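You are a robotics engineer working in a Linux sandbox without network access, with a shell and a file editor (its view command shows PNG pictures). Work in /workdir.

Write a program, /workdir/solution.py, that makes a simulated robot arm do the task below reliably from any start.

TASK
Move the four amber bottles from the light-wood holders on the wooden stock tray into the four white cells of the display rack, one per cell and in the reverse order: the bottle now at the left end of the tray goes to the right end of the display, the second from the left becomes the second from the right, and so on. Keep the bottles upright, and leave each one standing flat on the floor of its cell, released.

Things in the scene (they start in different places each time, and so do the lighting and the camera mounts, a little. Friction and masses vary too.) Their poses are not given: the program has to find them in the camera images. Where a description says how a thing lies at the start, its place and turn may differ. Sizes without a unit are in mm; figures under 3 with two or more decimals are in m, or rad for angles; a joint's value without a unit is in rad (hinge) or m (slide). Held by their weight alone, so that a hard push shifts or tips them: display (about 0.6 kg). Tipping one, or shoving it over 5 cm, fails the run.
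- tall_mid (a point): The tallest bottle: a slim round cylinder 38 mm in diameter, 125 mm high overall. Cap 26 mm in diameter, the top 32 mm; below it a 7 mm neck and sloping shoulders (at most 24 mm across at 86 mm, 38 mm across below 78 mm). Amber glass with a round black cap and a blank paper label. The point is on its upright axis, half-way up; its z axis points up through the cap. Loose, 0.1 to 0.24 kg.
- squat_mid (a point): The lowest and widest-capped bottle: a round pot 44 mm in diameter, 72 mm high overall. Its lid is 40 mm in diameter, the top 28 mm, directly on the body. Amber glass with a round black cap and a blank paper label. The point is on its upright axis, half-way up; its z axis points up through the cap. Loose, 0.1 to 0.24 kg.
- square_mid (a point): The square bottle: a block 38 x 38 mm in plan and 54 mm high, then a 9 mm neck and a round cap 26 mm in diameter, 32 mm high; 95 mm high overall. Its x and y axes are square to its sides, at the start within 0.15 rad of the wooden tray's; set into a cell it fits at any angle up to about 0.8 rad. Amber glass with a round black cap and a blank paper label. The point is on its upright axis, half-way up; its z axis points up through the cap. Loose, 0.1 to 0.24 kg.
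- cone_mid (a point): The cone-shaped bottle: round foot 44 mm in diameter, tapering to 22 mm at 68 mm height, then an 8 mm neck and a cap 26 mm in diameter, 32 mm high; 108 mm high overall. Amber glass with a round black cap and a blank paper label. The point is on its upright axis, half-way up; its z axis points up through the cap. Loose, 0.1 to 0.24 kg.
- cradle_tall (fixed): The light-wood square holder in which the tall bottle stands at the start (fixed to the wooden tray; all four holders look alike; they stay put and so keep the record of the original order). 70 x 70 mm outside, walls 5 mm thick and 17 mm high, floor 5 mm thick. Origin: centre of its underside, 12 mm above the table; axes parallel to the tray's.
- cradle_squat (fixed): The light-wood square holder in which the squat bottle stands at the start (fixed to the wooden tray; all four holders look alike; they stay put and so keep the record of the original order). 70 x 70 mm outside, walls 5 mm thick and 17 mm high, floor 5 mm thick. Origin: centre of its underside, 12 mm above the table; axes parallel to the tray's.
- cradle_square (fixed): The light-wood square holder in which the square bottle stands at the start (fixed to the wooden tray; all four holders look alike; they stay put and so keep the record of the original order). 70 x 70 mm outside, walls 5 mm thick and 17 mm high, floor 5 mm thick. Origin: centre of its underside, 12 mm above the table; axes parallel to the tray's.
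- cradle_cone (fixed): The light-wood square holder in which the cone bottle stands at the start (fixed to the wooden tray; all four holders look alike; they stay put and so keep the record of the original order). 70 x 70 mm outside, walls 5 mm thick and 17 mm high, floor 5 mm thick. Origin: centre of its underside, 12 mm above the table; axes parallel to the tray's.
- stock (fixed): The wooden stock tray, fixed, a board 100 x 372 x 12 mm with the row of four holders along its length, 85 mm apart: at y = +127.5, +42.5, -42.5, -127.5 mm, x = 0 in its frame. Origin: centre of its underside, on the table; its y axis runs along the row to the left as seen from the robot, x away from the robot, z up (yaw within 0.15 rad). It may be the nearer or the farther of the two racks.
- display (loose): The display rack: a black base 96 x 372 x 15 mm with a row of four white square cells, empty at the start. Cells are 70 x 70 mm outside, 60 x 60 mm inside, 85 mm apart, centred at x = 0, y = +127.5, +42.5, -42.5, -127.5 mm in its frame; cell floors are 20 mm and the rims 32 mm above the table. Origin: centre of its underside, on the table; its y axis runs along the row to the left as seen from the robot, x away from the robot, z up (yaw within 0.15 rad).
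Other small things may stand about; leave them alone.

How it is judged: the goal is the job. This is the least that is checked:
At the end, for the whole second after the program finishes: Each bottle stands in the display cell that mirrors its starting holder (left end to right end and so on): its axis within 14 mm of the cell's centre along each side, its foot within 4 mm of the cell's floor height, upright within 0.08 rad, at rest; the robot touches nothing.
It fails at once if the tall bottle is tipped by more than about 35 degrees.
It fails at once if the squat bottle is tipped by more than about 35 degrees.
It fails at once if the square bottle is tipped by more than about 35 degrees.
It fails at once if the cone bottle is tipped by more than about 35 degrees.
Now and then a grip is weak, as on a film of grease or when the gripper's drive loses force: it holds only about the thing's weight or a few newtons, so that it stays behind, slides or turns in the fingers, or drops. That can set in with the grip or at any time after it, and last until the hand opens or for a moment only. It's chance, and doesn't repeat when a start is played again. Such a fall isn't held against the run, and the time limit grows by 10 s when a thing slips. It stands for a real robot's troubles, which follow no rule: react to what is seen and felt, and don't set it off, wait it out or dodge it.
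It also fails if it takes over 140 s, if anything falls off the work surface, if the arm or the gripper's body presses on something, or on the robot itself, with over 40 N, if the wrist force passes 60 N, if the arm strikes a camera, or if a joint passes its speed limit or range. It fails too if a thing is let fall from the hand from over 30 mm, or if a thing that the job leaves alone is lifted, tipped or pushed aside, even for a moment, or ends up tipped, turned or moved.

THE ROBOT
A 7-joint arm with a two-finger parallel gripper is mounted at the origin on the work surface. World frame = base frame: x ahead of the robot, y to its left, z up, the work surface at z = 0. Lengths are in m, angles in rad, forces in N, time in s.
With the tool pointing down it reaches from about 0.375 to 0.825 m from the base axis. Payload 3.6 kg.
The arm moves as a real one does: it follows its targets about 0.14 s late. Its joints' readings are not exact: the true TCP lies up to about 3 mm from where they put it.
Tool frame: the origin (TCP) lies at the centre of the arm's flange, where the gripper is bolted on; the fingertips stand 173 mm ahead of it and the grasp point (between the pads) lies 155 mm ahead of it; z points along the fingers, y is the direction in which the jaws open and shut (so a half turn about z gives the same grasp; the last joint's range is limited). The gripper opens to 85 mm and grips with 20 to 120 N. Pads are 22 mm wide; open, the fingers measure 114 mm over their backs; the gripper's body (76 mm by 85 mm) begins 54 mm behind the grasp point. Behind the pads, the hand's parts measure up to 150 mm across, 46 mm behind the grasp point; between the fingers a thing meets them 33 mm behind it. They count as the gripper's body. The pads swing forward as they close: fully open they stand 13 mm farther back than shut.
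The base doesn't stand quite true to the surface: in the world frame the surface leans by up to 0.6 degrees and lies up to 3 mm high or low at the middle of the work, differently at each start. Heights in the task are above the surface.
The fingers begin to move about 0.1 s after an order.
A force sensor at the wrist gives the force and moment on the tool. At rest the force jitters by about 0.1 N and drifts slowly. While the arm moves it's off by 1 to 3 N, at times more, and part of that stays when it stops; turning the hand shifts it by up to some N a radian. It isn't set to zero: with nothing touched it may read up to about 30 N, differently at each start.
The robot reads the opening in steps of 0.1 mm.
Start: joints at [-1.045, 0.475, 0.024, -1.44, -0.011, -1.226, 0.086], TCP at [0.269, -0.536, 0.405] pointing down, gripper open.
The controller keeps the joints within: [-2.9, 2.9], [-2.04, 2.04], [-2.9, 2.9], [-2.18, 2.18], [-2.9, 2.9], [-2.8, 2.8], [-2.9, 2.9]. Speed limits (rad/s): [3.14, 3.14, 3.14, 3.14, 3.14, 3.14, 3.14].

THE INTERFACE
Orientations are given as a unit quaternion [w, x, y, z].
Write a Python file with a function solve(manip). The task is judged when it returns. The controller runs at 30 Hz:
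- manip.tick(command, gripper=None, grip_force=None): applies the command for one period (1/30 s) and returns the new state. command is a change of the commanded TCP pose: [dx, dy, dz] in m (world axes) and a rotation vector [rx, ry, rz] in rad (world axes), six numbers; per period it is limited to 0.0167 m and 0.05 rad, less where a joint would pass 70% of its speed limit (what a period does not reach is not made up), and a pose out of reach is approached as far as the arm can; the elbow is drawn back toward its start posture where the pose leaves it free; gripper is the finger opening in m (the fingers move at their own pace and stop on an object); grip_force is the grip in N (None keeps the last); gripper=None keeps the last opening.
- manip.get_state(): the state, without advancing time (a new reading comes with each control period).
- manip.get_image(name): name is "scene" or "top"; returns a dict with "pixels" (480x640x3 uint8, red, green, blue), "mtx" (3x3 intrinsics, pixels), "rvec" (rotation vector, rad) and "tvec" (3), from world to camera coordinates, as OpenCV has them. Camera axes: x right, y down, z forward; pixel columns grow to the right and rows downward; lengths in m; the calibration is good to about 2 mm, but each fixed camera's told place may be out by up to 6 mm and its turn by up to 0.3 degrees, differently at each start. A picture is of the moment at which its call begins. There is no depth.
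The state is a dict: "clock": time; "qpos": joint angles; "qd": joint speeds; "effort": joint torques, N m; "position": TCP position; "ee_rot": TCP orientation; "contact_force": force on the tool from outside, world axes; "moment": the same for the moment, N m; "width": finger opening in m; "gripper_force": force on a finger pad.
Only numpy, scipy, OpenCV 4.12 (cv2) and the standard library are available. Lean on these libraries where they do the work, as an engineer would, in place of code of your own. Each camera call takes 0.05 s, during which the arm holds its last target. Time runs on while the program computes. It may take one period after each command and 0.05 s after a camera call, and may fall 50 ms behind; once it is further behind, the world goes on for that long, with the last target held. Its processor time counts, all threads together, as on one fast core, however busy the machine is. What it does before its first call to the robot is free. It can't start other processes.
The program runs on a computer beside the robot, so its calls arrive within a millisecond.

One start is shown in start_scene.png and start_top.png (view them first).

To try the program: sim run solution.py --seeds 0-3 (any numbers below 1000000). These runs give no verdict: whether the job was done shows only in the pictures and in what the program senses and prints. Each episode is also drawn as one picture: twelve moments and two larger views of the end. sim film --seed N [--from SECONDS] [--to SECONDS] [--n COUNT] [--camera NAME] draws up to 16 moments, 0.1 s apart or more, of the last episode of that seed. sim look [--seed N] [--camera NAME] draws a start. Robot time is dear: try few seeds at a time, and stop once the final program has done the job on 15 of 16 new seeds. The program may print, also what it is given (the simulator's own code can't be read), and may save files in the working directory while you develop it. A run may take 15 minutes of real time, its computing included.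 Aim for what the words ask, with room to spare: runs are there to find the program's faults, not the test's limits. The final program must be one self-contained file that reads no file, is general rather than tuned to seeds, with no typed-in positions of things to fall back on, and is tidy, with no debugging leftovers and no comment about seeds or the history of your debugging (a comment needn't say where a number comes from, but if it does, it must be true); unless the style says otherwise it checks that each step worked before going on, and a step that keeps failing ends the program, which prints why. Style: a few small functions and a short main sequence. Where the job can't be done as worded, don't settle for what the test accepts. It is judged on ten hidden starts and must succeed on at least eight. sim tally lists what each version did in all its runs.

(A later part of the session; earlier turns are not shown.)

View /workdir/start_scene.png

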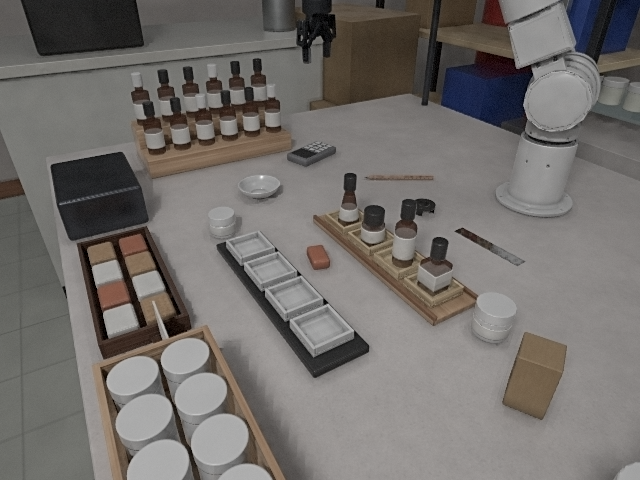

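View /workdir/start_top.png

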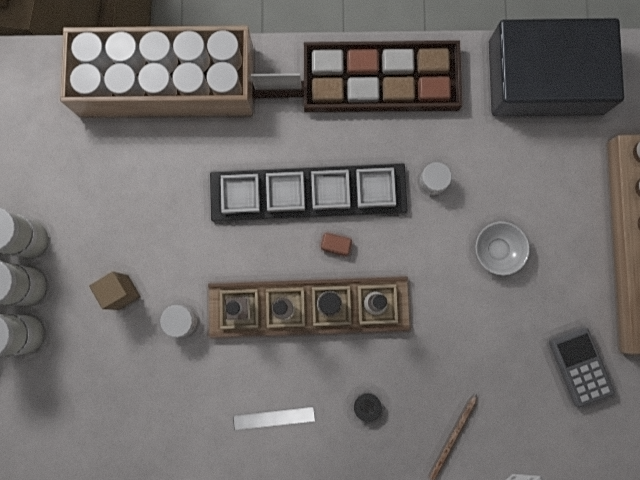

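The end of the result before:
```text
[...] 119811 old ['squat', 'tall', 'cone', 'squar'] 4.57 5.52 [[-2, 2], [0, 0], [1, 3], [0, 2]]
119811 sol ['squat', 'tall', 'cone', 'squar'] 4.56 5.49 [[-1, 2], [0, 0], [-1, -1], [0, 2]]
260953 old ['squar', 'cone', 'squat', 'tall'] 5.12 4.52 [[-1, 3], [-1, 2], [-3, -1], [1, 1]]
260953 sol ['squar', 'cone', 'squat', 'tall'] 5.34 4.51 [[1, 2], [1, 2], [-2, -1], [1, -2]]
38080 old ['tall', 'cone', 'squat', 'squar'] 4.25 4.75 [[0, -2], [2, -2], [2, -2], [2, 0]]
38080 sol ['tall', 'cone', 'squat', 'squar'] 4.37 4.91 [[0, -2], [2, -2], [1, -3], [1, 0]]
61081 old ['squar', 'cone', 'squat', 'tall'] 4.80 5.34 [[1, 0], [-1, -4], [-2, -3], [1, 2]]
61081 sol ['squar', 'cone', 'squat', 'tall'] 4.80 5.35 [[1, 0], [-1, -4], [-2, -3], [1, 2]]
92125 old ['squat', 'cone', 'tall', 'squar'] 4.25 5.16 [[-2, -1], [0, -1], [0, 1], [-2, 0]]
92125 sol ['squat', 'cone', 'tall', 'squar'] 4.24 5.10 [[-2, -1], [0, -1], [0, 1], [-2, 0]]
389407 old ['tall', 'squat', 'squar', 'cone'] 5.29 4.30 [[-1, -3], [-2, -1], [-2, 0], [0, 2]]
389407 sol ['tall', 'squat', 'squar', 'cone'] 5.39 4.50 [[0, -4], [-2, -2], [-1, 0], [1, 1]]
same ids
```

```bash
cd /workdir; sed -n '/^# -* planning/,$p' solution.py; awk 'length>100' solution.py; wc -l solution.py
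```

```bash
cd /workdir; sim run solution.py --seeds 2000-2007
```

```text
# ---------------------------------------------------------------- planning

def plan_route(start, goal, others, racks, clearance):
    """Cost and waypoints of a low route round bottles and clutter, or else a high one over them.

    Bare table is preferred to the racks: a bottle that slips has more chance of staying upright.
    """
    tray, display = (resample(rack.slots, np.linspace(0, 1, 7)) for rack in racks)
    lanes = [tray * (1 - share) + display * share for share in (0, .35, .5, .65, 1)]
    nodes = np.vstack([start, goal, *lanes])
    share = np.linspace(0, 1, 30)[:, None]
    points = nodes[:, None, None] * (1 - share) + nodes[None, :, None] * share
    free = sample(clearance, (points[..., 1::-1] - [MAP_Y[0], MAP_X[0]]) / MAP_STEP) > .035
    for foot in others:
        free &= apart(points, foot) > .068
    over_racks = np.any([near_rack(points, rack, .01, .01) for rack in racks], axis=0).mean(-1)
    lengths = apart(nodes[:, None], nodes) * (1 + over_racks) + .03
    cost, previous = dijkstra(lengths * free.all(-1), indices=1, return_predecessors=True)
    if np.isinf(cost[0]):
        return HIGH_ROUTE_COST, [at_height(start, HIGH_Z), at_height(goal, HIGH_Z)]
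    route = [0]
    while route[-1] != 1:
        route.append(previous[route[-1]])
    return cost[0], [at_height(nodes[i], LOW_Z) for i in route]


def choose_next(bottles, todo, racks, clearance):
    """The first bottle, and its route, of the order of work that has the cheapest routes."""
    cells = racks[1].slots

    @cache
    def leg(bottle, moved):
        others = [cells[b.cell] if b in moved else b.foot for b in bottles if b is not bottle]
        return plan_route(bottle.foot, cells[bottle.cell], others, racks, clearance)

    order = min(permutations(todo),
                key=lambda p: sum(leg(b, frozenset(p[:i]))[0] for i, b in enumerate(p)))
    return order[0], leg(order[0], frozenset())[1]


def grasp_yaw(bottle, others, racks):
    """Jaws across the nearest row, unless the hand has more room along it."""
    def room(yaw):
        local = [turn(-yaw).apply(other.foot - bottle.foot)[:2] for other in others]
        return min(1, np.linalg.norm(np.divide(local, [.1, .06]), axis=1).min())

    yaw = min(racks, key=lambda rack: apart(rack.slots, bottle.foot).min()).yaw
    return max(yaw, yaw + np.pi / 2, key=room)


# ---------------------------------------------------------------- moving

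class Arm:
    """Moves the point between the fingertips; `tip` and `rot` are its commanded pose."""

    def __init__(self, manip):
        self.manip, self.state = manip, manip.get_state()
        self.tip, self.rot = self.measured()

    def measured(self):
        rot = Rotation.from_quat(self.state["ee_rot"], scalar_first=True)
        return self.state["position"] + rot.apply(FINGERTIP), rot

    def step(self, tip, rot, width=None):
        shift = (tip - rot.apply(FINGERTIP)) - (self.tip - self.rot.apply(FINGERTIP))
        command = np.r_[shift, (rot * self.rot.inv()).as_rotvec()]
        self.state = self.manip.tick(command, gripper=width, grip_force=GRIP_FORCE)
        self.tip, self.rot = tip, rot

    def rest(self, seconds):
        """Hold still; returns the wrist force once settled."""
        forces = []
        for _ in range(round(seconds * RATE)):
            self.step(self.tip, self.rot)
            forces.append(self.state["contact_force"])
        return np.mean(forces[-4:], axis=0)

    def move(self, points, speed, rot=None, stop=lambda: False):
        """Follow a polyline smoothly; returns False if `stop` halted the arm on the way."""
        line, start = np.vstack([self.tip, *points]), self.rot
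        swing = np.zeros(3) if rot is None else (rot * start.inv()).as_rotvec()
        seconds = max(run_length(line)[-1] / speed, np.linalg.norm(swing) / .8)
        shares = np.pad(np.linspace(0, 1, int(seconds * RATE) + 2), 6, mode="edge")
        path = ndimage.gaussian_filter1d(np.c_[resample(line, shares), shares], 3, axis=0, radius=6)
        for row in path:
            self.step(row[:3], Rotation.from_rotvec(row[3] * swing) * start)
            if stop():
                self.step(at_height(self.tip, self.measured()[0][2]), self.rot)
                return False
        return True

    def travel(self, tip, rot):
        """Take the empty hand up and over to a pose above everything."""
        self.move([at_height(self.tip, max(self.tip[2], TRAVEL_Z)), tip], .42, rot)
        self.rest(.3)
        self.tip, self.rot = self.measured()
        if np.linalg.norm(self.tip - tip) > .015:
            raise Failure(f"the arm cannot reach {tip.round(3)}")

    def jaws(self, width):
        """Bring the fingers gently to an opening."""
        start = self.state["width"]
        for opening in np.linspace(start, width, int(abs(width - start) / .07 * RATE) + 2):
            self.step(self.tip, self.rot, opening)

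    def holds(self, kind):
        return kind.cap_width - .005 < self.state["width"] < kind.grip_width + .003

    def pushed(self, baseline, limit):
        return np.linalg.norm(self.state["contact_force"] - baseline) > limit


def finger_template(top, arm, step):
    """Silhouette of the shut fingers in a 101 x 101 plan view centred on their tip."""
    template = np.zeros((101, 101), np.float32)
    for half_x, half_y, end in ((.011, .007, 0), (.007, .013, -.006)):  # pads, finger backs
        corners = list(product((-half_x, half_x), (-half_y, half_y), (-.04, end)))
        rays = arm.tip + arm.rot.apply(corners) - top.centre
        flat = top.centre + rays * (arm.tip[2] - top.centre[2]) / rays[:, 2:] - arm.tip
        outline = cv2.convexHull(np.int32(np.rint(flat[:, 1::-1] / step + 50)))
        cv2.fillConvexPoly(template, outline, 1)
    return template


def align_top_camera(arm, top):
    """Show the shut fingers over a bright, central spot and correct the camera's told place."""
    background = top.tone
    spots = grid(MAP_X, MAP_Y, [TRAVEL_Z])[:, :, 0]
    darkest = ndimage.minimum_filter(top.plan_view(background, TRAVEL_Z), (31, 41))
    merit = np.minimum(darkest, -.2) - apart(spots, spots.mean((0, 1)))
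    arm.step(arm.tip, arm.rot, width=0)
    arm.travel(spots.reshape(-1, 3)[merit.argmax()], Rotation.from_euler("x", 1) * pointing_down(0))
    top.capture()
    offsets = patch(.045, .0005)
    darkened = sample(np.clip(background - top.tone, 0, 1), top.project(arm.tip + offsets))
    match = cv2.matchTemplate(darkened, finger_template(top, arm, .0005), cv2.TM_CCOEFF_NORMED)
    if match.max() < .6:
        raise Failure("cannot see the fingers in the top camera")
    top.centre -= offsets[50:-50, 50:-50].reshape(-1, 3)[match.argmax()]


def grip(arm, bottle, yaw):
    """Close the fingers on a bottle from above; returns whether they hold it firmly."""
    kind = bottle.kind
    arm.step(arm.tip, arm.rot, width=kind.grip_width + .028)
    arm.travel(at_height(bottle.foot, TRAVEL_Z), pointing_down(yaw))
    free = arm.rest(.1)
    tip = at_height(bottle.foot, max(bottle.foot[2] + kind.height - kind.grip_depth, LOW_Z + .004))
    if not arm.move([tip], .12, pointing_down(yaw), stop=lambda: arm.pushed(free, 8)):
        return False
    arm.rest(.15)
    arm.jaws(kind.cap_width - .002)
    arm.step(arm.tip, arm.rot, width=0)
    arm.rest(.3)
    return arm.holds(kind) and arm.state["gripper_force"] > GRIP_FORCE / 2


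def set_down(arm, kind, tip):
    """Lower a bottle until it touches; returns whether it did so with the fingertips at `tip`."""
    hanging = arm.rest(.35)

    def touched(limit=2.5):
        return arm.state["contact_force"][2] - hanging[2] > limit or not arm.holds(kind)

    earliest = tip + (kind.grip_depth + .004) * UP  # had it slid to the very end of the fingers
    far_above = arm.tip[2] - earliest[2] > .03
    if far_above and not arm.move([earliest], .06, stop=lambda: touched(6)):
        if arm.holds(kind):
            raise Failure(f"something is in the way below the {kind.name} bottle")
        return False
    over_floor = at_height(tip, arm.tip[2] - .003)
    landed = not arm.move([over_floor, tip - .010 * UP], .015, stop=touched)
    return landed and arm.holds(kind) and arm.tip[2] - tip[2] < WALL_HEIGHT / 2


def transfer(arm, bottle, route, display):
    """Carry the gripped bottle to its cell; returns what went wrong, or None."""
    kind, origin = bottle.kind, arm.tip
    hold = origin - bottle.foot
    # Its foot clears the route's height for as long as any of the bottle is between the fingers.
    lift, *way = [point + kind.height * UP for point in route]

    def lost():
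        return not arm.holds(kind)

    arm.move([lift], .08, stop=lost)
    hanging = arm.rest(.1)
    if lost():
        return "stayed behind"
    if arm.state["gripper_force"] < GRIP_FORCE / 2:
        set_down(arm, kind, origin)
        return "was held too weakly to be carried"
    across = pointing_down(display.yaw)
    if not arm.move(way, .13, across, stop=lambda: lost() or arm.pushed(hanging, 8)) and not lost():
        over = [at_height(point, HIGH_Z + kind.height) for point in (arm.tip, way[-1])]
        arm.move(over, .13, across, stop=lost)
    bottle.foot = arm.measured()[0] - hold
    if lost():
        return "slipped out on the way"
    if not set_down(arm, kind, display.slots[bottle.cell] + hold):
        return "was not felt to land on the floor of its cell"
    return None


def move_bottle(arm, bottle, route, bottles, racks):
    """One try at taking a bottle to its cell; ends with the hand open."""
    bottle.tries += 1
    yaw = grasp_yaw(bottle, [b for b in bottles if b is not bottle], racks)
    gripped = grip(arm, bottle, yaw)
    trouble = transfer(arm, bottle, route, racks[1]) if gripped else "was not gripped firmly"
    arm.jaws(bottle.kind.grip_width + .028)
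    arm.rest(.15)
    bottle.seated = trouble is None
    print(f"{arm.state['clock']:.0f} s: the {bottle.kind.name} bottle {trouble or 'is set down'}")


# ---------------------------------------------------------------- the job

def survey(cameras, bottles, tray):
    """Find the display and the bottles in the latest pictures; returns both racks."""
    racks = tray, find_rack(cameras[0], wooden=False)
    for bottle in bottles:
        bottle.foot = locate(cameras, bottle, [b for b in bottles if b is not bottle], racks)
        bottle.seated &= apart(bottle.foot, racks[1].slots[bottle.cell]) <= SLOT_PLAY
    return racks


def restock(manip):
    arm = Arm(manip)
    out_of_view = arm.tip
    cameras = top, scene = Camera(manip, "top"), Camera(manip, "scene")

    def look():
        arm.travel(out_of_view, pointing_down(0))
        for camera in cameras:
            camera.capture()

    align_top_camera(arm, top)
    look()
    tray = find_rack(top, wooden=True)
    bottles = identify_bottles(top, scene, tray)
    racks = survey(cameras, bottles, tray)
    clearance = clutter_distance(top, racks)
    while todo := [b for b in bottles if not b.seated]:
        bottle, route = choose_next(bottles, todo, racks, clearance)
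        if bottle.tries == MAX_TRIES:
            raise Failure(f"the {bottle.kind.name} bottle is not in place after {MAX_TRIES} tries")
        move_bottle(arm, bottle, route, bottles, racks)
        look()
        racks = survey(cameras, bottles, tray)


def solve(manip):
    cv2.setNumThreads(1)
    try:
        restock(manip)
        print("Done: all four bottles stand in their cells.")
    except Failure as why:
        print(f"Stopped: {why}.")
508 solution.py
```

```text
seed 2000: ran (74.49 s, 1.81 s of it while the program computed)
  peaks (forces smoothed over 0.04 s; joint_speed as a share of its limit): {'wrist_N': 16.17, 'joint_speed': 0.38}
  printed:
    22 s: the squat bottle is set down
    38 s: the tall bottle is set down
    54 s: the cone bottle is set down
    71 s: the square bottle is set down
    Done: all four bottles stand in their cells.
seed 2001: ran (72.83 s, 1.94 s of it while the program computed)
  peaks (forces smoothed over 0.04 s; joint_speed as a share of its limit): {'wrist_N': 17.59, 'joint_speed': 0.35}
  printed:
    20 s: the tall bottle is set down
    35 s: the square bottle is set down
    52 s: the cone bottle is set down
    69 s: the squat bottle is set down
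    Done: all four bottles stand in their cells.
seed 2002: ran (80.87 s, 2.08 s of it while the program computed)
  peaks (forces smoothed over 0.04 s; joint_speed as a share of its limit): {'wrist_N': 14.68, 'joint_speed': 0.37}
  printed:
    19 s: the cone bottle is set down
    35 s: the square bottle is set down
    43 s: the tall bottle was not gripped firmly
    59 s: the tall bottle is set down
    76 s: the squat bottle is set down
    Done: all four bottles stand in their cells.
seed 2003: ran (76.68 s, 1.93 s of it while the program computed)
  peaks (forces smoothed over 0.04 s; joint_speed as a share of its limit): {'wrist_N': 19.96, 'joint_speed': 0.42}
  printed:
    20 s: the square bottle is set down
    38 s: the squat bottle is set down
    54 s: the cone bottle is set down
    72 s: the tall bottle is set down
    Done: all four bottles stand in their cells.
seed 2004: ran (80.54 s, 2.02 s of it while the program computed)
  peaks (forces smoothed over 0.04 s; joint_speed as a share of its limit): {'wrist_N': 17.95, 'joint_speed': 0.39}
  printed:
    20 s: the square bottle is set down
    35 s: the cone bottle is set down
    44 s: the squat bottle was not gripped firmly
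    60 s: the squat bottle is set down
    76 s: the tall bottle is set down
    Done: all four bottles stand in their cells.
seed 2005: ran (72.4 s, 1.85 s of it while the program computed)
  peaks (forces smoothed over 0.04 s; joint_speed as a share of its limit): {'wrist_N': 6.61, 'joint_speed': 0.31}
  printed:
    21 s: the squat bottle is set down
    36 s: the cone bottle is set down
    51 s: the tall bottle is set down
    68 s: the square bottle is set down
    Done: all four bottles stand in their cells.
seed 2006: ran (72.83 s, 2.01 s of it while the program computed)
  peaks (forces smoothed over 0.04 s; joint_speed as a share of its limit): {'wrist_N': 4.73, 'joint_speed': 0.32}
  printed:
    20 s: the squat bottle is set down
    36 s: the tall bottle is set down
    52 s: the square bottle is set down
    68 s: the cone bottle is set down
    Done: all four bottles stand in their cells.
seed 2007: ran (81.18 s, 1.87 s of it while the program computed)
  peaks (forces smoothed over 0.04 s; joint_speed as a share of its limit): {'wrist_N': 13.32, 'joint_speed': 0.35}
  printed:
    20 s: the cone bottle is set down
    35 s: the tall bottle is set down
    52 s: the squat bottle is set down
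    60 s: the square bottle was not gripped firmly
    77 s: the square bottle is set down
    Done: all four bottles stand in their cells.
seed 2000 drawn, picture: /workdir/pics/film_57_2000.png
seed 2001 drawn, picture: /workdir/pics/film_57_2001.png
seed 2002 drawn, picture: /workdir/pics/film_57_2002.png
seed 2003 drawn, picture: /workdir/pics/film_57_2003.png
seed 2004 drawn, picture: /workdir/pics/film_57_2004.png
seed 2005 drawn, picture: /workdir/pics/film_57_2005.png
seed 2006 drawn, picture: /workdir/pics/film_57_2006.png
seed 2007 drawn, picture: /workdir/pics/film_57_2007.png
8 run
```

```bash
cd /workdir; sim run solution.py --seeds 2008-2015 | grep -v -e "is set down" -e "printed:" -e drawn; sim tally; python3 - <<'E'
import cv2,glob,numpy as np
T=[]
for s in range(2000,2016):
    a=cv2.imread(sorted(glob.glob(f'pics/film_*_{s}.png'))[-1])
    st=cv2.resize(a[60:200,80:260],(309,240),interpolation=cv2.INTER_CUBIC)
    t=np.hstack([st,a[815:1055,770:1110],a[790:1030,130:460]]); cv2.putText(t,str(s),(4,16),0,.6,(0,255,255),2); T.append(t)
cv2.imwrite('a.png',np.vstack([np.hstack(T[i:i+2]) for i in range(0,16,2)]))
E
```

View /workdir/a.png

```text
seed 2008: ran (73.81 s, 1.99 s of it while the program computed)
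  peaks (forces smoothed over 0.04 s; joint_speed as a share of its limit): {'wrist_N': 16.29, 'joint_speed': 0.37}
    Done: all four bottles stand in their cells.
seed 2009: ran (79.52 s, 2.1 s of it while the program computed)
  peaks (forces smoothed over 0.04 s; joint_speed as a share of its limit): {'wrist_N': 8.09, 'joint_speed': 0.34}
    60 s: the tall bottle was not gripped firmly
    Done: all four bottles stand in their cells.
seed 2010: ran (72.25 s, 1.97 s of it while the program computed)
  peaks (forces smoothed over 0.04 s; joint_speed as a share of its limit): {'wrist_N': 5.74, 'joint_speed': 0.33}
    Done: all four bottles stand in their cells.
seed 2011: ran (78.62 s, 2.23 s of it while the program computed)
  peaks (forces smoothed over 0.04 s; joint_speed as a share of its limit): {'wrist_N': 17.09, 'joint_speed': 0.32}
    43 s: the tall bottle was not gripped firmly
    Done: all four bottles stand in their cells.
seed 2012: ran (72.32 s, 1.97 s of it while the program computed)
  peaks (forces smoothed over 0.04 s; joint_speed as a share of its limit): {'wrist_N': 9.97, 'joint_speed': 0.3}
    Done: all four bottles stand in their cells.
seed 2013: ran (73.0 s, 2.08 s of it while the program computed)
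  peaks (forces smoothed over 0.04 s; joint_speed as a share of its limit): {'wrist_N': 13.23, 'joint_speed': 0.34}
    Done: all four bottles stand in their cells.
seed 2014: ran (73.79 s, 1.88 s of it while the program computed)
  peaks (forces smoothed over 0.04 s; joint_speed as a share of its limit): {'wrist_N': 5.05, 'joint_speed': 0.32}
    Done: all four bottles stand in their cells.
seed 2015: ran (69.44 s, 1.72 s of it while the program computed)
  peaks (forces smoothed over 0.04 s; joint_speed as a share of its limit): {'wrist_N': 14.59, 'joint_speed': 0.32}
    Done: all four bottles stand in their cells.
8 run
version 1, cap.py: 8 runs, on seeds 0-7; peak wrist force 0 N, highest fall 0 mm, largest shift of a thing to be left alone 0 mm
version 2, exp.py: 1 runs, on seeds 0; peak wrist force 2 N, highest fall 0 mm, largest shift of a thing to be left alone 0 mm
version 3, cap.py: 20 runs, on seeds 8-27; peak wrist force 0 N, highest fall 0 mm, largest shift of a thing to be left alone 0 mm
version 4, dev.py: 3 runs, on seeds 0-2; peak wrist force 27 N, highest fall 0 mm, largest shift of a thing to be left alone 0 mm
version 5, dev.py: 6 runs, on seeds 3-8; peak wrist force 24 N, highest fall 0 mm, largest shift of a thing to be left alone 0 mm
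version 6, drop_test.py: 3 runs, on seeds 10-12; peak wrist force 16 N, highest fall 124 mm, largest shift of a thing to be left alone 11 mm
version 7, dev.py: 8 runs, on seeds 100-107; peak wrist force 22 N, highest fall 0 mm, largest shift of a thing to be left alone 0 mm
version 8, solution.py as it stands: 16 runs, on seeds 2000-2015; peak wrist force 20 N, highest fall 0 mm, largest shift of a thing to be left alone 0 mm
```

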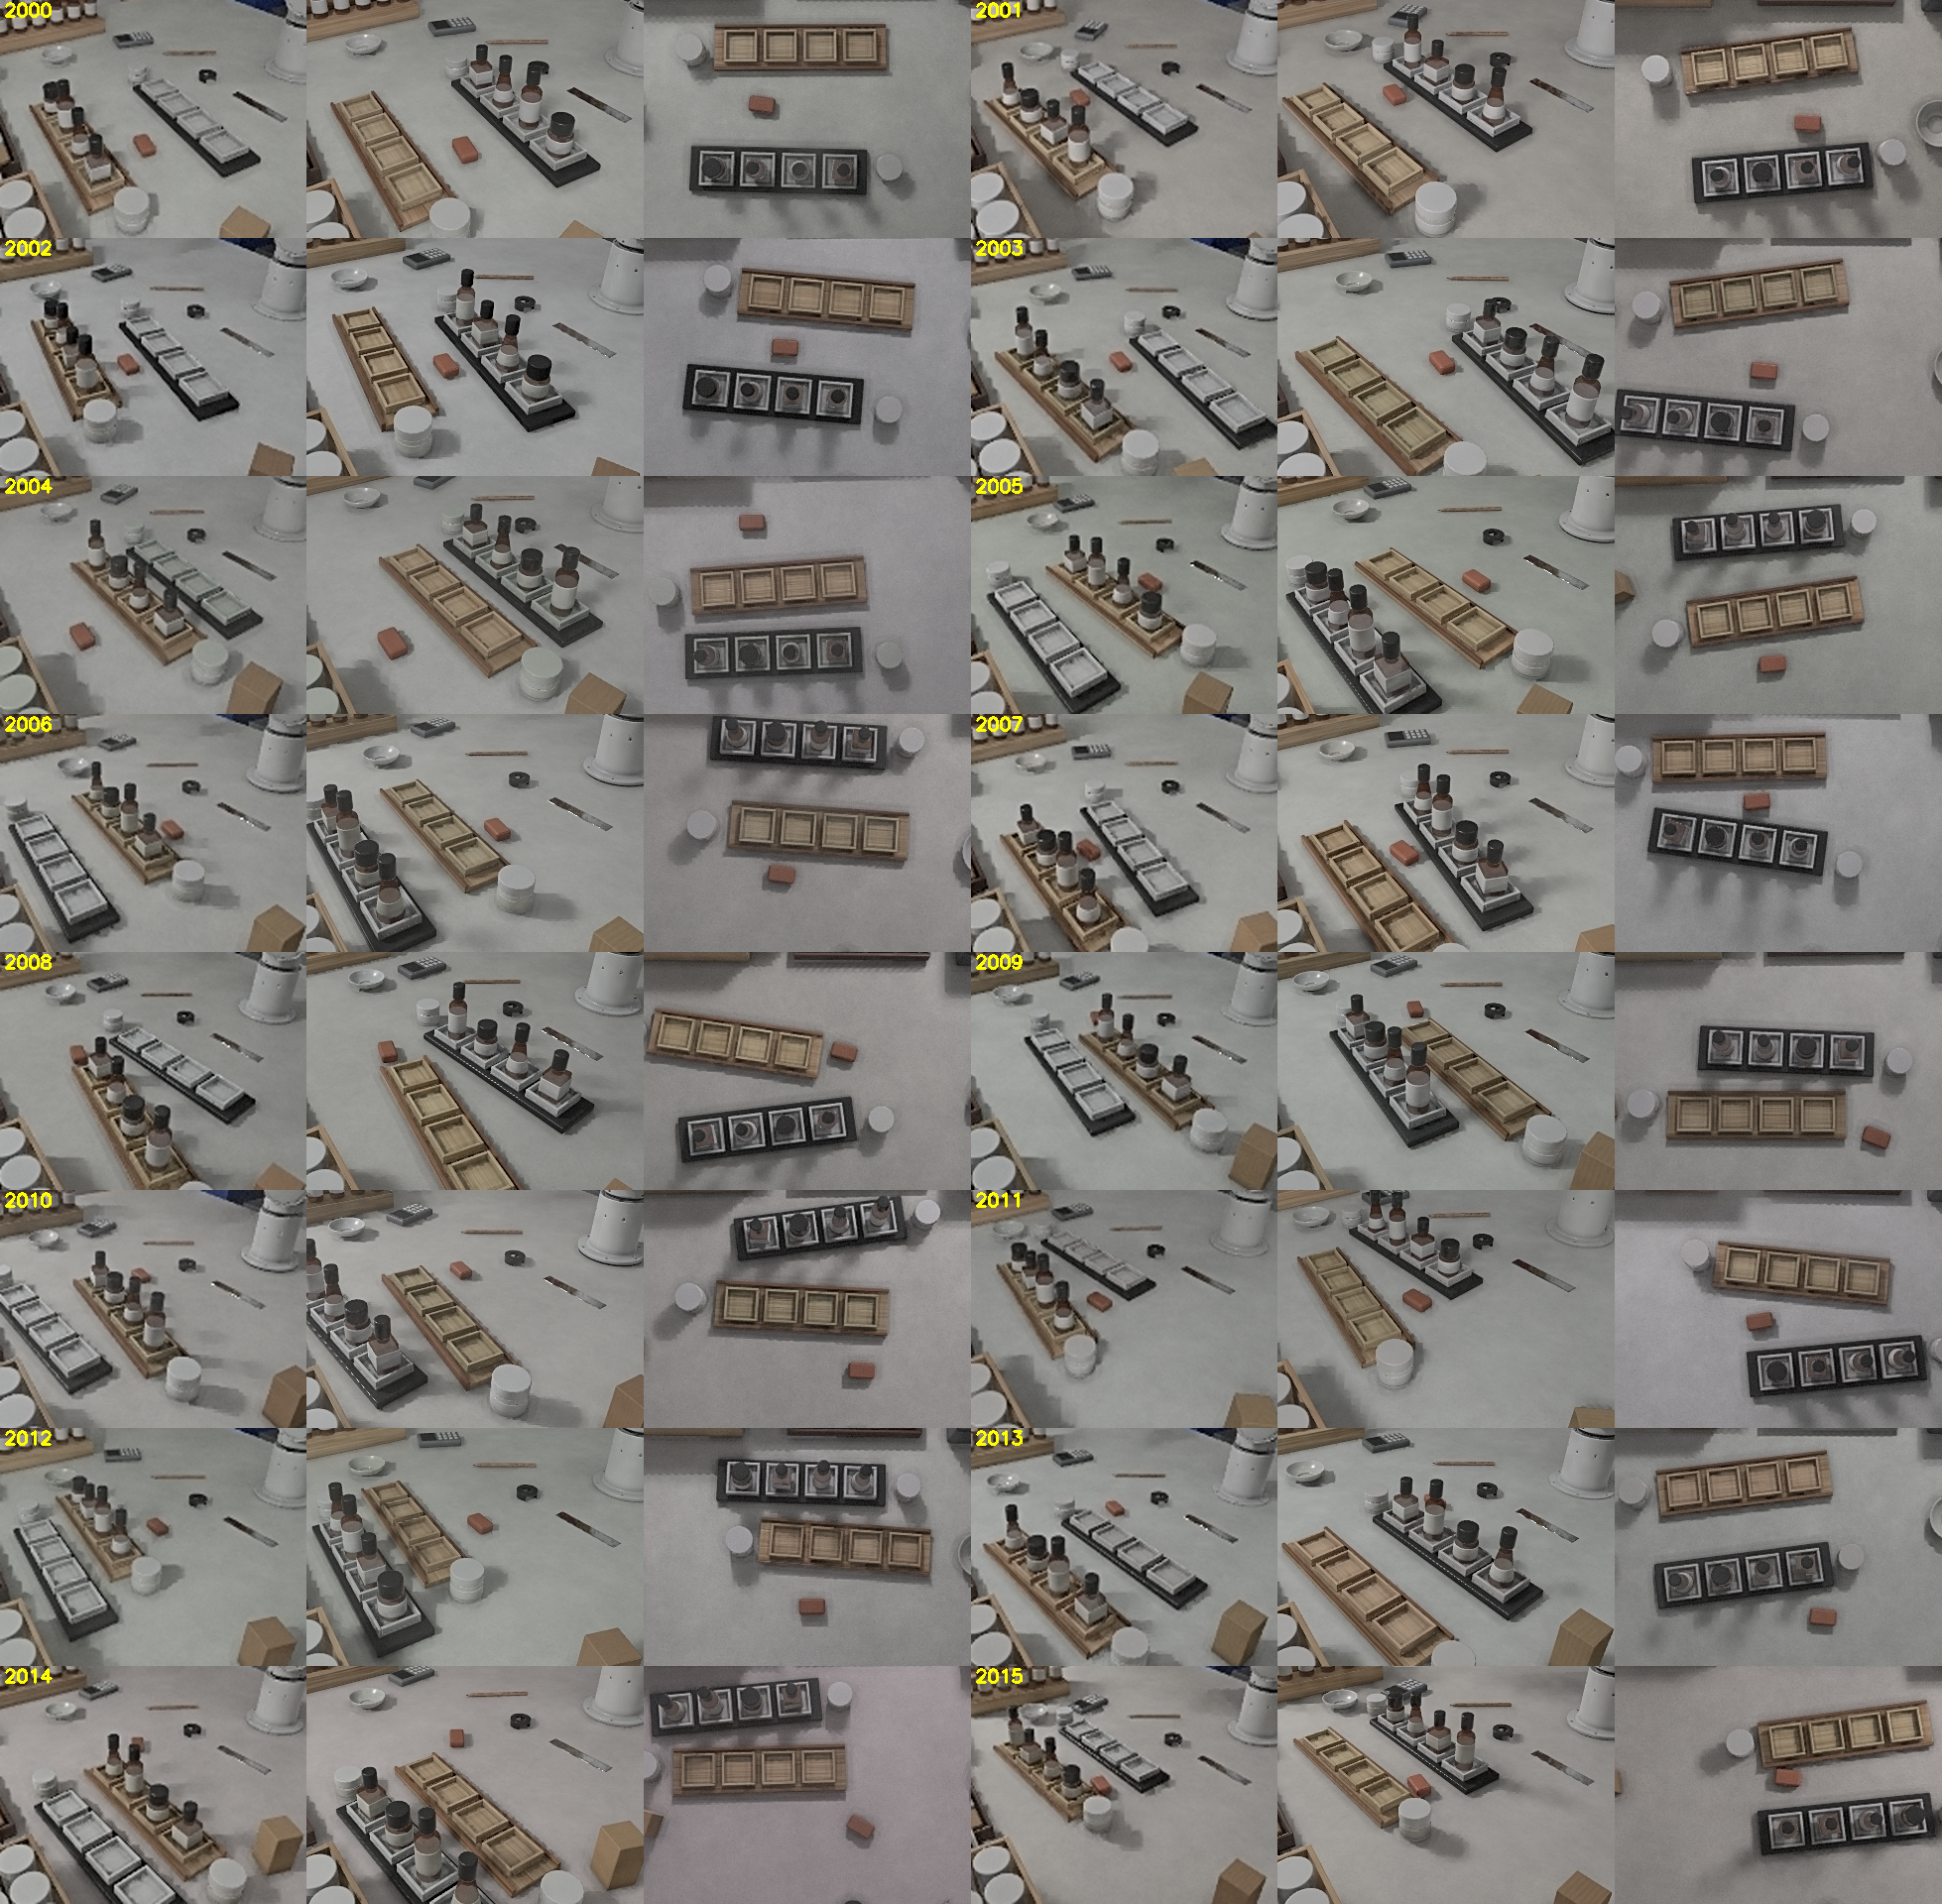

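```bash
cd /workdir; cat > an3.py <<'E'
import numpy as np, pickle, solution as L
from scipy.spatial.transform import Rotation
for f,name,t in (("345950","squat",14.9),("83789","cone",14.5),("169984","tall",14.8)):
    log,ims=pickle.load(open(f'logs/{f}.pkl','rb'))
    T=[x for x in ims if x[0]=='top']; S=[x for x in ims if x[0]=='scene']
    class M:
        q={'top':iter(T),'scene':iter(S)}
        def get_image(s,n): return next(s.q[n])[2]
    m=M(); top,sc=cams=L.Camera(m,'top'),L.Camera(m,'scene')
    def pose(t):
        st=[s for s in log if s['clock']<=t][-1]; r=Rotation.from_quat(st['ee_rot'],scalar_first=True); return st['position']+r.apply(L.FINGERTIP),r
    class A:
        tip,rot=pose(T[3][1])
        def step(*a,**k):pass
        def travel(*a):pass
    L.align_top_camera(A(),top); top.capture(); sc.capture()
    tray=L.find_rack(top,True); bs=L.identify_bottles(top,sc,tray); L.survey(cams,bs,tray)
    b=[b for b in bs if b.kind.name==name][0]; b.foot=pose(t-.5)[0]; top.capture(); sc.capture()
    try: L.survey(cams,bs,tray); print(name,'found at',b.foot.round(3))
    except L.Failure as e: print('Stopped:',e)
E
python3 an3.py; mkdir -p scratch; mv an*.py cap.py dev.py drop_test.py exp.py hook.py inj.py lg.py mont.py old.py per.py t.py t0.py v.py new.txt a.png b.png c.png z.png m_*.png data logs scratch/; rm -rf __pycache__; ls; sim tally | tail -1
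```

```text
squat found at [ 0.565 -0.008 -0.003]
Stopped: the cone bottle is not to be seen standing upright
Stopped: the tall bottle is not to be seen standing upright
pics
scratch
solution.py
start_scene.png
start_top.png
version 8, solution.py as it stands: 16 runs, on seeds 2000-2015; peak wrist force 20 N, highest fall 0 mm, largest shift of a thing to be left alone 0 mm
```

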